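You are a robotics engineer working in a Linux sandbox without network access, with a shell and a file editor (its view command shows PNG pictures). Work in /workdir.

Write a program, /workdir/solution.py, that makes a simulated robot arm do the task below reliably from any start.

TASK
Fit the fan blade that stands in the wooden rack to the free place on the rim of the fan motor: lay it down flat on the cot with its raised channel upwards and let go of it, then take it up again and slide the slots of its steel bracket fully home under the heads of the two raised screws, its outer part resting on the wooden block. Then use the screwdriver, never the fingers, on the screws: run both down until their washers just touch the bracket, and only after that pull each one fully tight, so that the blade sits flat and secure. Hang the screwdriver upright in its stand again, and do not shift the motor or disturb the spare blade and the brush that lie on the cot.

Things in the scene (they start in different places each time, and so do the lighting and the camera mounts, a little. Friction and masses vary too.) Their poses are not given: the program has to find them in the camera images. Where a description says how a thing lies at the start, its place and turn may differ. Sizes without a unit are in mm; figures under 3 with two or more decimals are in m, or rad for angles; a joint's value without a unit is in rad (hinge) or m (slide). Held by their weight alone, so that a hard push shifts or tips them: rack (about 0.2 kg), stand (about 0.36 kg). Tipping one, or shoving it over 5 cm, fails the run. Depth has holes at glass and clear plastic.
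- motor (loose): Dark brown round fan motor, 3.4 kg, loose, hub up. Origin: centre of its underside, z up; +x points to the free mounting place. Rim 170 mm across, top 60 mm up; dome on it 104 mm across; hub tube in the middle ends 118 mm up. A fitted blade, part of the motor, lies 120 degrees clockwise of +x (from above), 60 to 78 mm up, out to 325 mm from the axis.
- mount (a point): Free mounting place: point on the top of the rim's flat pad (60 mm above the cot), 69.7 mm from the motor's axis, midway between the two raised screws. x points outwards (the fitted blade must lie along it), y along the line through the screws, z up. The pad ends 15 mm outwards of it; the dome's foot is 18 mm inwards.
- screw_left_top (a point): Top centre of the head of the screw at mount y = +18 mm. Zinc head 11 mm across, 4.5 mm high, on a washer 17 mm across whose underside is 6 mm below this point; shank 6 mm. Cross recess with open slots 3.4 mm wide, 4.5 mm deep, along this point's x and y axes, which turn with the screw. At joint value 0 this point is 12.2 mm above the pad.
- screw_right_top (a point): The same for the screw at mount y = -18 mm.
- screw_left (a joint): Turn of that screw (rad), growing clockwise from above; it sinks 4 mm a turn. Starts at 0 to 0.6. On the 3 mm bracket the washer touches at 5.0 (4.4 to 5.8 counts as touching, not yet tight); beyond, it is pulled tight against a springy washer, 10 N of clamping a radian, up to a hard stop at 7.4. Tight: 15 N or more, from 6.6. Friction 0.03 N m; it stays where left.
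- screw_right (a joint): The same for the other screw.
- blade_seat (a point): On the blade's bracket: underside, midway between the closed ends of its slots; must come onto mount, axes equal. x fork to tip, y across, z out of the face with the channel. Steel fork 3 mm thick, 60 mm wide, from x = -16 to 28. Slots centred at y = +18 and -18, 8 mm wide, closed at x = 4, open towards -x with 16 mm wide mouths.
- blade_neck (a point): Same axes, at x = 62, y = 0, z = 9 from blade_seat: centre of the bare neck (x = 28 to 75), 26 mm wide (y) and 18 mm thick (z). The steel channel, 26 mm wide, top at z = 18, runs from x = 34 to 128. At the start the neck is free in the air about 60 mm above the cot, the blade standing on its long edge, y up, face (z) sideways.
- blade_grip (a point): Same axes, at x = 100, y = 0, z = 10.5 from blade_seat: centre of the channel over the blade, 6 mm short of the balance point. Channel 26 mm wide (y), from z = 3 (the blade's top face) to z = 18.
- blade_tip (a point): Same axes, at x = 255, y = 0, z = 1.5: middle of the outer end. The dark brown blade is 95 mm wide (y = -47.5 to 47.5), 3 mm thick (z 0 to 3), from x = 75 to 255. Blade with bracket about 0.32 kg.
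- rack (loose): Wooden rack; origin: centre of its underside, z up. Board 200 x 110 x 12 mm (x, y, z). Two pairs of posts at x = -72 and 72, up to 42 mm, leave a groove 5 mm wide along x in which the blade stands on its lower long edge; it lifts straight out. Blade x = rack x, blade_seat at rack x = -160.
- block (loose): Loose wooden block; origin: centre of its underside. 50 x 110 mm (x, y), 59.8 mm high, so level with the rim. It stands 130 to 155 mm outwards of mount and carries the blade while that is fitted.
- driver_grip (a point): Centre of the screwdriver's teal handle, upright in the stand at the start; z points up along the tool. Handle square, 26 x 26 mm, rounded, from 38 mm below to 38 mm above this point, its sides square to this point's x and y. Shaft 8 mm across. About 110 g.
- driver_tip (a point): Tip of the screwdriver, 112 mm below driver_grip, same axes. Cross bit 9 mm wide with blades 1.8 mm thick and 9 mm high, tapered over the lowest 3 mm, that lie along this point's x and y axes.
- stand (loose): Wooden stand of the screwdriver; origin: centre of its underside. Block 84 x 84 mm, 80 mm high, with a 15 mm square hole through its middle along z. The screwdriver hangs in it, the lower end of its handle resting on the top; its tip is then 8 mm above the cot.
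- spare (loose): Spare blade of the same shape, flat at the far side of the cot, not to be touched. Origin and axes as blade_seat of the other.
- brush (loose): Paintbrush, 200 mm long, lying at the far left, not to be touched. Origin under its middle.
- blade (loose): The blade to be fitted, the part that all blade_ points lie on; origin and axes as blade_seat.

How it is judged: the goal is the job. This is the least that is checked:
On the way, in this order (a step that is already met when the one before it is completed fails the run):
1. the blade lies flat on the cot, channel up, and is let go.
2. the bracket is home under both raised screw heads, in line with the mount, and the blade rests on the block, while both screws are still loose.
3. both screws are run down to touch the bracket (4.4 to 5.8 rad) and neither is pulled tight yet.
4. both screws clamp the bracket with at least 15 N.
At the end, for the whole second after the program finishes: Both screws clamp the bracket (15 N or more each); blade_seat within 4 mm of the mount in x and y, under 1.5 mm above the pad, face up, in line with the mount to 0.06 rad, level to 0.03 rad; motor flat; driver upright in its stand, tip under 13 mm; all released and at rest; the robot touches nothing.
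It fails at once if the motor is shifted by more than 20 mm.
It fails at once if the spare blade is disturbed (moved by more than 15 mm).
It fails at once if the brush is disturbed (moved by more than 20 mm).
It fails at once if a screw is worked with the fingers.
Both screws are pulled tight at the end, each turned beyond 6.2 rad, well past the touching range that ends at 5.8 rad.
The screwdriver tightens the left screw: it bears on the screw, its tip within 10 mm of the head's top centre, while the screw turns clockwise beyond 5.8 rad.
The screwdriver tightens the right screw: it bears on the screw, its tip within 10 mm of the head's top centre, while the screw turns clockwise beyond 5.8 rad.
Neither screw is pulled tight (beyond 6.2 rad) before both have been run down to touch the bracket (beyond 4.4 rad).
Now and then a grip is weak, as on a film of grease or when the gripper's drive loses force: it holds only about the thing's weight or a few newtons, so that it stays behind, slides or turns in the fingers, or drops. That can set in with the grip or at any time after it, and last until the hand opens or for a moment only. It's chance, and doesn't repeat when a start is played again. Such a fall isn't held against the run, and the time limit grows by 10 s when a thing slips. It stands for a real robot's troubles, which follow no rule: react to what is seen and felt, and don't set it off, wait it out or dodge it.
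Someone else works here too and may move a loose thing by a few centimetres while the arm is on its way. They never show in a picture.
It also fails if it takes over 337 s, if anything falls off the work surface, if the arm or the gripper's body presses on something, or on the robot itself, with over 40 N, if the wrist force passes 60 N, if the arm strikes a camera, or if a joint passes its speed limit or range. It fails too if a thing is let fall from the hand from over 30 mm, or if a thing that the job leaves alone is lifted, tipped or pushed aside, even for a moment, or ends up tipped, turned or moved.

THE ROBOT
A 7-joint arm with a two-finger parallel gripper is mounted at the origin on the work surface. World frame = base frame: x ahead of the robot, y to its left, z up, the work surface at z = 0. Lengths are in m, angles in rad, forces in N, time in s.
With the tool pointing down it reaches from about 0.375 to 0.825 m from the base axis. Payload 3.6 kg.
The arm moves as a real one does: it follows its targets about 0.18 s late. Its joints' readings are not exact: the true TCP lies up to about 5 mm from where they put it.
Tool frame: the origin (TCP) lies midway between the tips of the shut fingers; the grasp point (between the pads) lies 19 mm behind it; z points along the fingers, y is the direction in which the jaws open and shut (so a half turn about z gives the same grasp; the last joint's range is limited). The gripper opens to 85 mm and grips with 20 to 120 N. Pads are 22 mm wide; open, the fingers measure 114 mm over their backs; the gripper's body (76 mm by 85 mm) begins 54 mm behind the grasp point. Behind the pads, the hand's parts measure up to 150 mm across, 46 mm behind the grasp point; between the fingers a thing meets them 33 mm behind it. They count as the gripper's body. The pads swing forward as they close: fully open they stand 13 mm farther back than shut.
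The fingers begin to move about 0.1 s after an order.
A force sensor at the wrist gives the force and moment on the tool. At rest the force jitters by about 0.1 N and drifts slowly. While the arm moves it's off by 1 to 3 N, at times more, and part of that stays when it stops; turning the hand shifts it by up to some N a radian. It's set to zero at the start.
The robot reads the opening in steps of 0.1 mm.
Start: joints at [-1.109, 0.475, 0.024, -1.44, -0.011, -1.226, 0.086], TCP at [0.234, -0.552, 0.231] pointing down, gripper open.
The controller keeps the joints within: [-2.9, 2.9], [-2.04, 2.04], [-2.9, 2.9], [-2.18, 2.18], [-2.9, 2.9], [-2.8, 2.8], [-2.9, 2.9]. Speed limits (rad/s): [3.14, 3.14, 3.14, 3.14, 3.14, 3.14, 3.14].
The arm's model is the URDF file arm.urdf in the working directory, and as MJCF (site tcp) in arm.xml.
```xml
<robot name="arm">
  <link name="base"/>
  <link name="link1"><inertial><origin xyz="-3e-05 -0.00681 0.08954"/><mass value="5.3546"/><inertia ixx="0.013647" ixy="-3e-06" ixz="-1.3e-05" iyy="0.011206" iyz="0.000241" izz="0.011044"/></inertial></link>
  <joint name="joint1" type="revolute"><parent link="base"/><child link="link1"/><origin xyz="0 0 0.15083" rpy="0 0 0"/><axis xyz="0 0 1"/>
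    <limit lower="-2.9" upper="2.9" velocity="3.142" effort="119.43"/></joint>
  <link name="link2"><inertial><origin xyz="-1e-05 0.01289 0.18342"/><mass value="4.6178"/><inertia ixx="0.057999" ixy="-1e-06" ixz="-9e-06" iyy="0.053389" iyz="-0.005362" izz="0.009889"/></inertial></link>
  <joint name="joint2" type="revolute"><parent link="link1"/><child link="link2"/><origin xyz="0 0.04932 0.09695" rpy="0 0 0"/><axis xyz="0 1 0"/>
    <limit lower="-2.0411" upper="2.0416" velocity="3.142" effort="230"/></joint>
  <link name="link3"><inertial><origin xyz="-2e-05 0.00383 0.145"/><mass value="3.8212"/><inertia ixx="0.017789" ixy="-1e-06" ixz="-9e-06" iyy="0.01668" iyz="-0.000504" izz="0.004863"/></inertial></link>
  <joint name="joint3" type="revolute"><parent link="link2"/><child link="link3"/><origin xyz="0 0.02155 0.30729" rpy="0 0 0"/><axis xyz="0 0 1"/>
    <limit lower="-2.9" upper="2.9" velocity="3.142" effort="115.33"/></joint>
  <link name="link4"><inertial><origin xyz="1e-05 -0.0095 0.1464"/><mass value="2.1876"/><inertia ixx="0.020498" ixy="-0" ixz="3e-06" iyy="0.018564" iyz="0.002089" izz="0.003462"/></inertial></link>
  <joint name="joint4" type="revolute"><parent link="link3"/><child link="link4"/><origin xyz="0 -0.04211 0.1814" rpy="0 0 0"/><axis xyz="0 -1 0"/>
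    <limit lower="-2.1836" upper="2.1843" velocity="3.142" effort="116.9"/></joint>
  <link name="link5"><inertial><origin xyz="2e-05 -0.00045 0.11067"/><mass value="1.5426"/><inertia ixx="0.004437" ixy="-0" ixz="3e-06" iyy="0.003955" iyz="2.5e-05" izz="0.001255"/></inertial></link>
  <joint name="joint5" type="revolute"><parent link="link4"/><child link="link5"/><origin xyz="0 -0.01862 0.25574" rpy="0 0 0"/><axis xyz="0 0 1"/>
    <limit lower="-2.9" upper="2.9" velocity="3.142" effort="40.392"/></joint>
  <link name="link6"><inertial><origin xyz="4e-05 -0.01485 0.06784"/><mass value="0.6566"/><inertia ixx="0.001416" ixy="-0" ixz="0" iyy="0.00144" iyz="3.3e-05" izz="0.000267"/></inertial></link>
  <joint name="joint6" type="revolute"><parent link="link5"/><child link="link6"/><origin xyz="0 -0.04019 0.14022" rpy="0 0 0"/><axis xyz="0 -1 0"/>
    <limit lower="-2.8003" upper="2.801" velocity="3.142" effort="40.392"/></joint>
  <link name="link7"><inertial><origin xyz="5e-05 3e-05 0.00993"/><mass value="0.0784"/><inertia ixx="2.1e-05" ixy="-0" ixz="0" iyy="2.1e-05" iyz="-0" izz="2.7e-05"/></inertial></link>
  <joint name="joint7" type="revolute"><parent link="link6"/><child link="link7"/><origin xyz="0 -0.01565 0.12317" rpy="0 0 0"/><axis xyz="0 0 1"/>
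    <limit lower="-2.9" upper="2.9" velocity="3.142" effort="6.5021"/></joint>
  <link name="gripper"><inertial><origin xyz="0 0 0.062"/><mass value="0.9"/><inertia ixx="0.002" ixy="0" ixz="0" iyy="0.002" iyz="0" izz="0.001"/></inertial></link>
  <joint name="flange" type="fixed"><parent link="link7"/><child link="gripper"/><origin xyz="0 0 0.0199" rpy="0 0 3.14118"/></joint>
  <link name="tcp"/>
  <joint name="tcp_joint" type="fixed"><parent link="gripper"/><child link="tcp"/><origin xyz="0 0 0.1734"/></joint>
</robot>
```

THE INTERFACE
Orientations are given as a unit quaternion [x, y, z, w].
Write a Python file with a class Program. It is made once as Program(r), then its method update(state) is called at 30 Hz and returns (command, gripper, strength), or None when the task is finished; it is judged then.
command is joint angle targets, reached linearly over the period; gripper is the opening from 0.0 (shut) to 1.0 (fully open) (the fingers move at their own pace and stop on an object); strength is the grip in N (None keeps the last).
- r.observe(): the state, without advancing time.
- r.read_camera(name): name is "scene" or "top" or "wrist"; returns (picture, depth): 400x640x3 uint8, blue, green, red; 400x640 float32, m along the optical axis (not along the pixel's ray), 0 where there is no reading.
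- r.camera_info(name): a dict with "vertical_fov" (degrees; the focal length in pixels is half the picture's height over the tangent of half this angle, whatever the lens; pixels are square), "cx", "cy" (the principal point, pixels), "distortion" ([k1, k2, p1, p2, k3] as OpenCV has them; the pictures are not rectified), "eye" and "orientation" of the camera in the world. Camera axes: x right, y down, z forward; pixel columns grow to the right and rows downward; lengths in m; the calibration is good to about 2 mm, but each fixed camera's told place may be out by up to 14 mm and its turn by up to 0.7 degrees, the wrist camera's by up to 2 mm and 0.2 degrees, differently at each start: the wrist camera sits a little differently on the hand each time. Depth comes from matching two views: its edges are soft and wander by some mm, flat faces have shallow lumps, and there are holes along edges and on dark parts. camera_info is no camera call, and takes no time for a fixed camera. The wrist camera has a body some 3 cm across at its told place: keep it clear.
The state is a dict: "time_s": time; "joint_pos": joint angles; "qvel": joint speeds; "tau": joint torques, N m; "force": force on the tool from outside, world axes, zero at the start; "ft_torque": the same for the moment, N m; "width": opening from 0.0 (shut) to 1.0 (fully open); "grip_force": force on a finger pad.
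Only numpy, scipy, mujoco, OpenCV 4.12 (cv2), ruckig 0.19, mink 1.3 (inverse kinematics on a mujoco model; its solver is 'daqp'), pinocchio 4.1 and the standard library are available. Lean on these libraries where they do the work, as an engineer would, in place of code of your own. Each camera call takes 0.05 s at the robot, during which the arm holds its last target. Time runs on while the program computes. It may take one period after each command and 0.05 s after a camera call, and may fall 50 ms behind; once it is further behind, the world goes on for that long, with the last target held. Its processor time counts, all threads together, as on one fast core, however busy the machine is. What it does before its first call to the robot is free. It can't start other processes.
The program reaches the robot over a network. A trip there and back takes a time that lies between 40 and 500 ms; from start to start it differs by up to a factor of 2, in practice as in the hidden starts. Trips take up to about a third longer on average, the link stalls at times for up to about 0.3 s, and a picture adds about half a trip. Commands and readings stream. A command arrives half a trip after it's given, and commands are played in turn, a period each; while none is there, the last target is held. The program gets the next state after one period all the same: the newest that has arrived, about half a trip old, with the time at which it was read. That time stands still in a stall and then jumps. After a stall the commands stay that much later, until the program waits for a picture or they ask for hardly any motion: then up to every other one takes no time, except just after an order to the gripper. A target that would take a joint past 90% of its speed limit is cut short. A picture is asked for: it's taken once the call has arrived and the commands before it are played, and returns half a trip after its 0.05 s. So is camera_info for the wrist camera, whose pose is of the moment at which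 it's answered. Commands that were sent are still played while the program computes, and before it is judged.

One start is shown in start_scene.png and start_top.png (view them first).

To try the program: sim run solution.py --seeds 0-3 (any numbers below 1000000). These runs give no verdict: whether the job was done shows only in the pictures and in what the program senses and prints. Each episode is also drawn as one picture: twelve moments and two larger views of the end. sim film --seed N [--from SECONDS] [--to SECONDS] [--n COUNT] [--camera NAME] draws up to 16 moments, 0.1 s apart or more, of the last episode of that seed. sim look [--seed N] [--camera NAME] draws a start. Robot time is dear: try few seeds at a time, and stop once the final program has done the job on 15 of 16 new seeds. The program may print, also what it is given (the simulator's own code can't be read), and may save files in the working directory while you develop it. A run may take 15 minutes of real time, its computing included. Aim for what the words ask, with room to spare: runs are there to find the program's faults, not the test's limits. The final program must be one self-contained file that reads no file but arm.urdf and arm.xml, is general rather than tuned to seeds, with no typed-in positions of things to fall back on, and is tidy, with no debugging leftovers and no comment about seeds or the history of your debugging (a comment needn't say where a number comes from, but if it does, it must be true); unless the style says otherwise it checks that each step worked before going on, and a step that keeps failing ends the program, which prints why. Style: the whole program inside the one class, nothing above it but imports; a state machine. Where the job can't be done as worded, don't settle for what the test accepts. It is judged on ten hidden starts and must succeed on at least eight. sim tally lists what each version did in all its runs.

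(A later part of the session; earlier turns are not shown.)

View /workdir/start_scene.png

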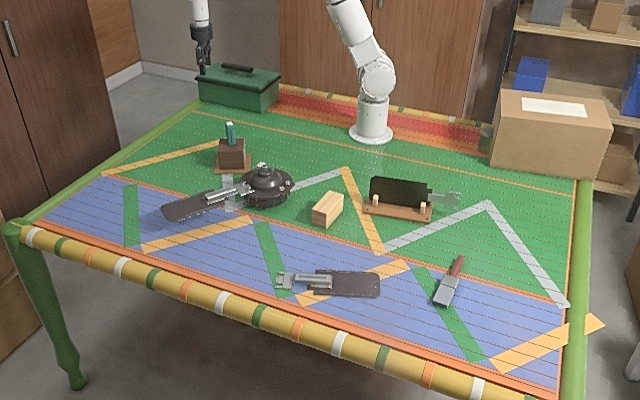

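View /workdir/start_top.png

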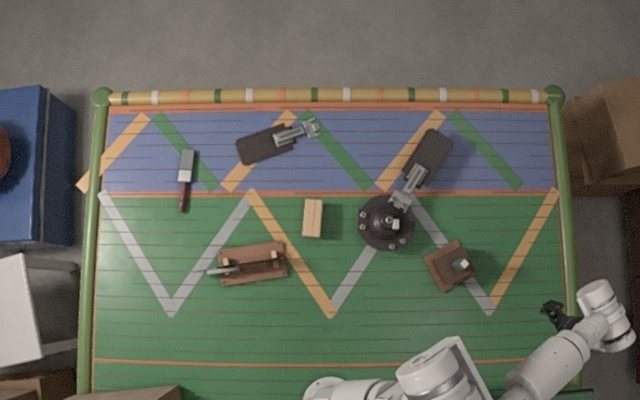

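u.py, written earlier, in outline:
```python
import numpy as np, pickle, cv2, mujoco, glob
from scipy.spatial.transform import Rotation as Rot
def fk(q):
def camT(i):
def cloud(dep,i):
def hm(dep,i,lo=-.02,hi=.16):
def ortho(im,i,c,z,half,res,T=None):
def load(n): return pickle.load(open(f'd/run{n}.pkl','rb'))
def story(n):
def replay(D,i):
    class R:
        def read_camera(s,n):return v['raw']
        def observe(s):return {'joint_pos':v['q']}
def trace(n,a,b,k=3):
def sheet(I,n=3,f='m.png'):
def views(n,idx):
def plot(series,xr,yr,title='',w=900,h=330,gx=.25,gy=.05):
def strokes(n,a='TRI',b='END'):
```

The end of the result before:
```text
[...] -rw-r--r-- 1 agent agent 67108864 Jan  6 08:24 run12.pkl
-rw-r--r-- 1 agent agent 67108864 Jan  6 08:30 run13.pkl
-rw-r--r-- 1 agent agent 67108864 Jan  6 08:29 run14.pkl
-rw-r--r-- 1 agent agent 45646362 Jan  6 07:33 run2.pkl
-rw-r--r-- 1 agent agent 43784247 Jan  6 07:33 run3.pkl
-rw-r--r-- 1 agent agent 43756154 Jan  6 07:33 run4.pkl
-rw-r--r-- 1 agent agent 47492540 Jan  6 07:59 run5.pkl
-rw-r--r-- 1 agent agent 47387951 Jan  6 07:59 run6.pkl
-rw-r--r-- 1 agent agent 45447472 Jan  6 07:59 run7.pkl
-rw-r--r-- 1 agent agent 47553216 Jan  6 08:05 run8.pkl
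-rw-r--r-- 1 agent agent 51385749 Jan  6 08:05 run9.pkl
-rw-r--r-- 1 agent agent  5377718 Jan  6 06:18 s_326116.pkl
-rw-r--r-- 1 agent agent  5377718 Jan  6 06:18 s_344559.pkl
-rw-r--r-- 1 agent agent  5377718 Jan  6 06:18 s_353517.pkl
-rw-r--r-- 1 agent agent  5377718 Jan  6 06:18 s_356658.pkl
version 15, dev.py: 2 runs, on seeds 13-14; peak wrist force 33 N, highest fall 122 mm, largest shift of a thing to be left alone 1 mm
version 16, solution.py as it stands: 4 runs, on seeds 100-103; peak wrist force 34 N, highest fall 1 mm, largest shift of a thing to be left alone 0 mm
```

```bash
cd /workdir; python - <<'E'
from u import *
for n in range(1,12):
    D=load(n);L=D['L'];S=D['S']
    t=np.array([l[0]['time_s'] for l in L]);op=np.array([l[2] for l in L]);F=np.array([l[0]['force'][2] for l in L]);G=np.array([l[0]['grip_force'] for l in L])
    for i in np.flatnonzero((op[1:]==0)&(op[:-1]==0.07))+1:
        z=np.array([fk(l[0]['joint_pos'])[2,3] for l in L[i-160:i+130]]);z0=z[160]
        a=i-160+np.flatnonzero(z[:160]>z0+.0545)[-1]
        up=np.flatnonzero(z[160:]>z0+.0115)
        b=i+(up[0] if len(up) else 0)
        f0=F[a-18:a-12].mean()
        print(n,'t %.1f'%t[i],'max in approach %.2f'%(F[a:i].max()-f0),'before close %.2f'%(F[i-3:i].mean()-f0),'lifted %.2f'%(F[b:b+3].mean()-f0),'grip %.0f'%G[b],[s for x,s in S if t[i]<x<t[i]+7 and 'screwdriver' in s])
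E
```

```bash
cd /workdir; sim film --seed 103 --from 80.5 --to 88 --n 16 --camera wrist; sim film --seed 100 --from 78 --to 85.5 --n 16 --camera wrist
```

```text
5 t 85.6 max in approach 0.64 before close -0.17 lifted -1.60 grip 64 []
6 t 77.9 max in approach 0.39 before close 0.08 lifted -1.74 grip 64 []
7 t 79.0 max in approach 0.61 before close 0.10 lifted -1.56 grip 64 []
8 t 88.2 max in approach 0.30 before close -0.15 lifted -1.79 grip 64 []
9 t 89.7 max in approach 0.65 before close -0.03 lifted 0.15 grip 0 ['the screwdriver did not come up with the hand']
9 t 104.5 max in approach 0.63 before close 0.07 lifted -2.10 grip 64 []
10 t 91.2 max in approach 0.61 before close -0.04 lifted -1.61 grip 64 []
11 t 90.3 max in approach 0.63 before close -0.03 lifted 0.03 grip 0 ['the screwdriver did not come up with the hand']
11 t 101.5 max in approach 0.36 before close -0.18 lifted -0.42 grip 0 ['the screwdriver did not come up with the hand']
11 t 112.9 max in approach 0.43 before close -0.05 lifted -1.84 grip 64 []
```

```text
picture: /workdir/pics/part_12_103.png
picture: /workdir/pics/part_13_100.png
```

View /workdir/pics/part_12_103.png

```bash
cd /workdir; python -c "
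from u import *
trace(11,90.3,93.8,5)"; sim run solution.py --seeds 104-107 > val2.txt 2>&1; grep -vE '^ +\[ *[0-9.]+ s\] [a-z_]+$|printed:' val2.txt
```

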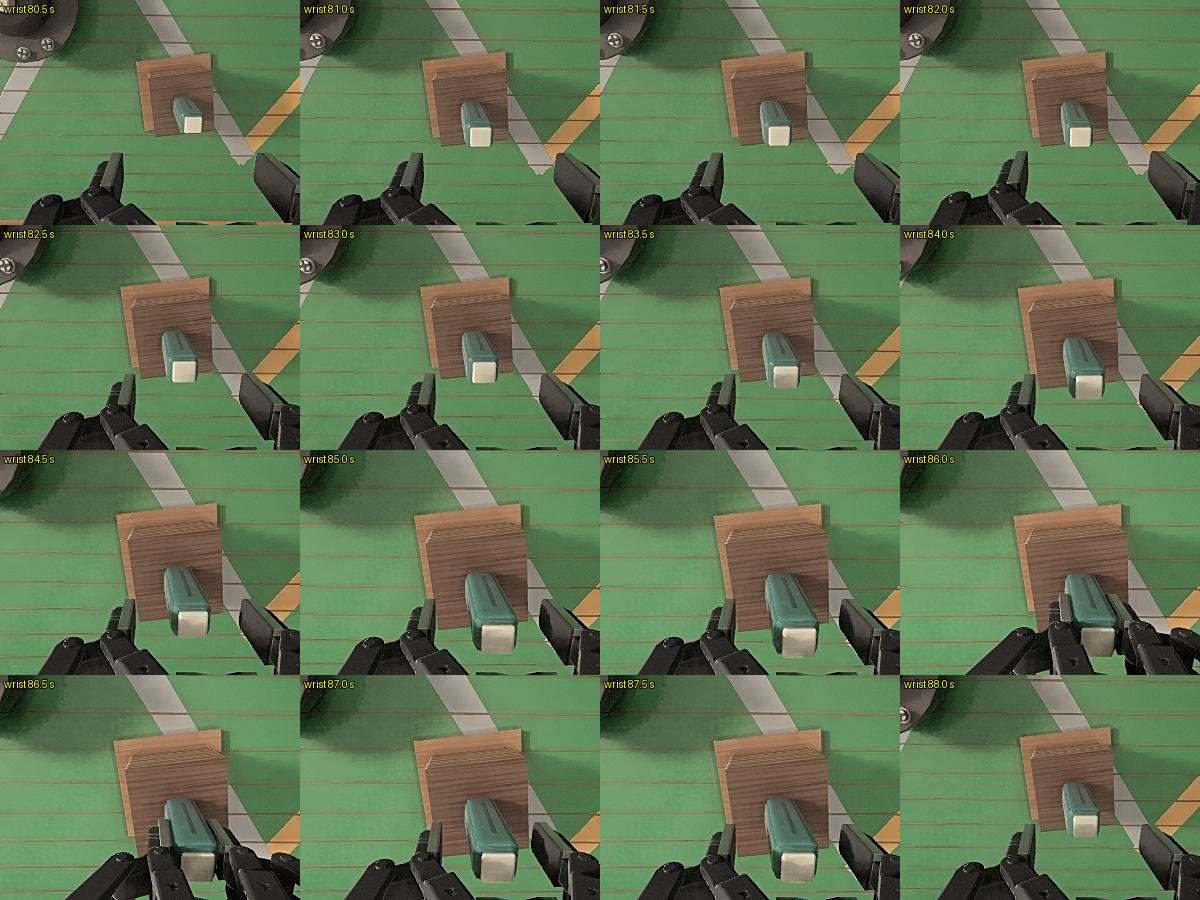

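```text
90.35 [ 414.9 -403.5  113.3] [ 414.8 -403.5  113.5] q7 0.875 0.875 [-0.8  0.   0.3] [-0.   -0.01 -0.01] 70.0 0
90.53 [ 414.9 -403.5  113.3] [ 414.8 -403.6  113.4] q7 0.875 0.875 [-1.2  0.   0.3] [-0.02  0.   -0.03] 70.0 0
90.69 [ 414.9 -403.5  113.3] [ 414.8 -403.6  113.4] q7 0.875 0.875 [-0.7  0.1  0.3] [ 0.   -0.01 -0.  ] 58.3 0
90.86 [ 414.9 -403.5  113.3] [ 414.8 -403.6  113.4] q7 0.875 0.875 [-0.9  0.1  0.3] [-0.02 -0.01  0.01] 33.2 0
91.03 [ 414.9 -403.5  113.3] [ 415.6 -404.3  113.5] q7 0.875 0.875 [-0.5  0.   4.8] [-0.01 -0.02 -0.01] 25.3 65
91.19 [ 414.9 -403.5  113.3] [ 415.6 -404.3  113.4] q7 0.875 0.875 [-1.1  0.   1.9] [-0.03  0.01  0.  ] 25.7 26
91.36 [ 414.9 -403.5  113.3] [ 415.6 -404.3  113.4] q7 0.875 0.875 [-0.9  0.1  0.2] [-0.03  0.    0.  ] 25.8 3
91.50 [ 414.9 -403.5  113.3] [ 415.6 -404.3  113.4] q7 0.875 0.875 [-0.9  0.1  0.1] [-0.04  0.   -0.01] 25.8 3
91.69 [ 414.9 -403.5  113.3] [ 415.6 -404.3  113.4] q7 0.875 0.875 [-0.9  0.1  0.4] [-0.03  0.01 -0.01] 25.8 3
91.86 [ 414.9 -403.5  113.3] [ 415.6 -404.3  113.4] q7 0.875 0.875 [-1.   0.3  0.3] [-0.01 -0.   -0.01] 28.1 0
92.03 [ 414.9 -403.5  113.3] [ 415.6 -404.3  113.4] q7 0.875 0.875 [-0.9  0.2  0.3] [ 0.   -0.01 -0.01] 52.7 0
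92.18 [ 414.9 -403.5  113.6] [ 415.6 -404.3  113.4] q7 0.875 0.875 [-0.9  0.3  0.4] [ 0.01 -0.02  0.  ] 70.0 0
92.36 [ 414.9 -403.5  124. ] [ 415.5 -404.3  113.1] q7 0.875 0.875 [-0.9  0.1  0.5] [-0.01 -0.   -0.  ] 70.0 0
92.53 [ 414.9 -403.5  148.6] [ 415.5 -404.3  113.1] q7 0.875 0.875 [-1.   0.1  0.4] [-0.01 -0.02 -0.01] 70.0 0
92.69 [ 414.9 -403.5  166.1] [ 413.5 -402.6  113.4] q7 0.875 0.875 [-0.3 -0.1 -0.7] [ 0.   -0.01 -0.  ] 70.0 0
92.86 [ 414.9 -403.5  168.4] [ 412.7 -402.6  130.5] q7 0.875 0.875 [-1.  -0.  -0.1] [-0.02 -0.01 -0.01] 70.0 0
93.03 [ 414.8 -403.5  175.1] [ 414.1 -403.9  154.1] q7 0.872 0.875 [-0.7 -0.   0.5] [-0.01 -0.01  0.  ] 70.0 0
93.19 [ 414.7 -403.6  199.5] [ 414.3 -404.   165.5] q7 0.863 0.875 [-0.7  0.1  0.1] [ 0.01  0.   -0.  ] 70.0 0
93.37 [ 414.5 -403.8  230.6] [ 414.3 -403.4  170. ] q7 0.851 0.875 [-0.8  0.2 -0.1] [-0.01 -0.01 -0.01] 84.9 0
93.53 [ 414.4 -403.8  247.9] [ 414.4 -403.4  184. ] q7 0.844 0.869 [-1.   0.3 -1.6] [-0.01 -0.01 -0.  ] 85.1 0
93.69 [ 414.4 -403.8  250. ] [ 414.7 -403.7  211.3] q7 0.843 0.859 [-0.3 -0.4 -0.9] [ 0.   -0.01 -0.01] 85.1 0
seed 104: ran (184.81 s, 3.22 s of it while the program computed)
  peaks (forces smoothed over 0.04 s; joint_speed as a share of its limit): {'wrist_N': 31.36, 'joint_speed': 0.84}
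    [ 84.3 s] the screwdriver did not come up with the hand
    [104.7 s] screws at 0.44 and 0.50 rad
    [119.5 s] screws at 5.03 and 0.50 rad
    [134.5 s] screws at 5.04 and 5.04 rad
    [148.4 s] screws at 6.86 and 5.04 rad
    [162.1 s] screws at 6.85 and 6.80 rad
    [182.7 s] done: blade fitted, screws at 6.85 and 6.80 rad, screwdriver in its stand
seed 105: ran (193.23 s, 3.59 s of it while the program computed)
  peaks (forces smoothed over 0.04 s; joint_speed as a share of its limit): {'wrist_N': 36.74, 'joint_speed': 0.78}
    [ 99.7 s] screws at 0.23 and 0.39 rad
    [114.2 s] screws at 3.84 and 0.38 rad
    [126.3 s] screws at 5.03 and 0.39 rad
    [141.7 s] screws at 5.04 and 5.04 rad
    [155.9 s] screws at 6.89 and 5.04 rad
    [170.2 s] screws at 6.88 and 6.82 rad
    [191.1 s] done: blade fitted, screws at 6.89 and 6.82 rad, screwdriver in its stand
seed 106: ran (186.47 s, 3.48 s of it while the program computed)
  peaks (forces smoothed over 0.04 s; joint_speed as a share of its limit): {'wrist_N': 33.35, 'joint_speed': 0.77}
    [ 94.5 s] screws at 0.53 and 0.08 rad
    [109.5 s] screws at 5.04 and 0.08 rad
    [123.7 s] screws at 5.04 and 4.08 rad
    [135.7 s] screws at 5.04 and 5.02 rad
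    [149.8 s] screws at 6.87 and 5.02 rad
    [163.9 s] screws at 6.87 and 6.88 rad
    [184.5 s] done: blade fitted, screws at 6.88 and 6.88 rad, screwdriver in its stand
seed 107: ran (201.33 s, 4.05 s of it while the program computed)
  peaks (forces smoothed over 0.04 s; joint_speed as a share of its limit): {'wrist_N': 37.91, 'joint_speed': 0.8}
    [ 96.9 s] screws at 0.17 and 0.35 rad
    [111.2 s] screws at 4.03 and 0.35 rad
    [123.2 s] screws at 5.03 and 0.35 rad
    [137.6 s] screws at 5.04 and 4.03 rad
    [149.6 s] screws at 5.03 and 5.03 rad
    [163.6 s] screws at 6.84 and 5.02 rad
    [177.9 s] screws at 6.84 and 6.84 rad
    [199.2 s] done: blade fitted, screws at 6.84 and 6.84 rad, screwdriver in its stand
seed 104 drawn, picture: /workdir/pics/film_39_104.png
seed 105 drawn, picture: /workdir/pics/film_39_105.png
seed 106 drawn, picture: /workdir/pics/film_39_106.png
seed 107 drawn, picture: /workdir/pics/film_39_107.png
4 run
```

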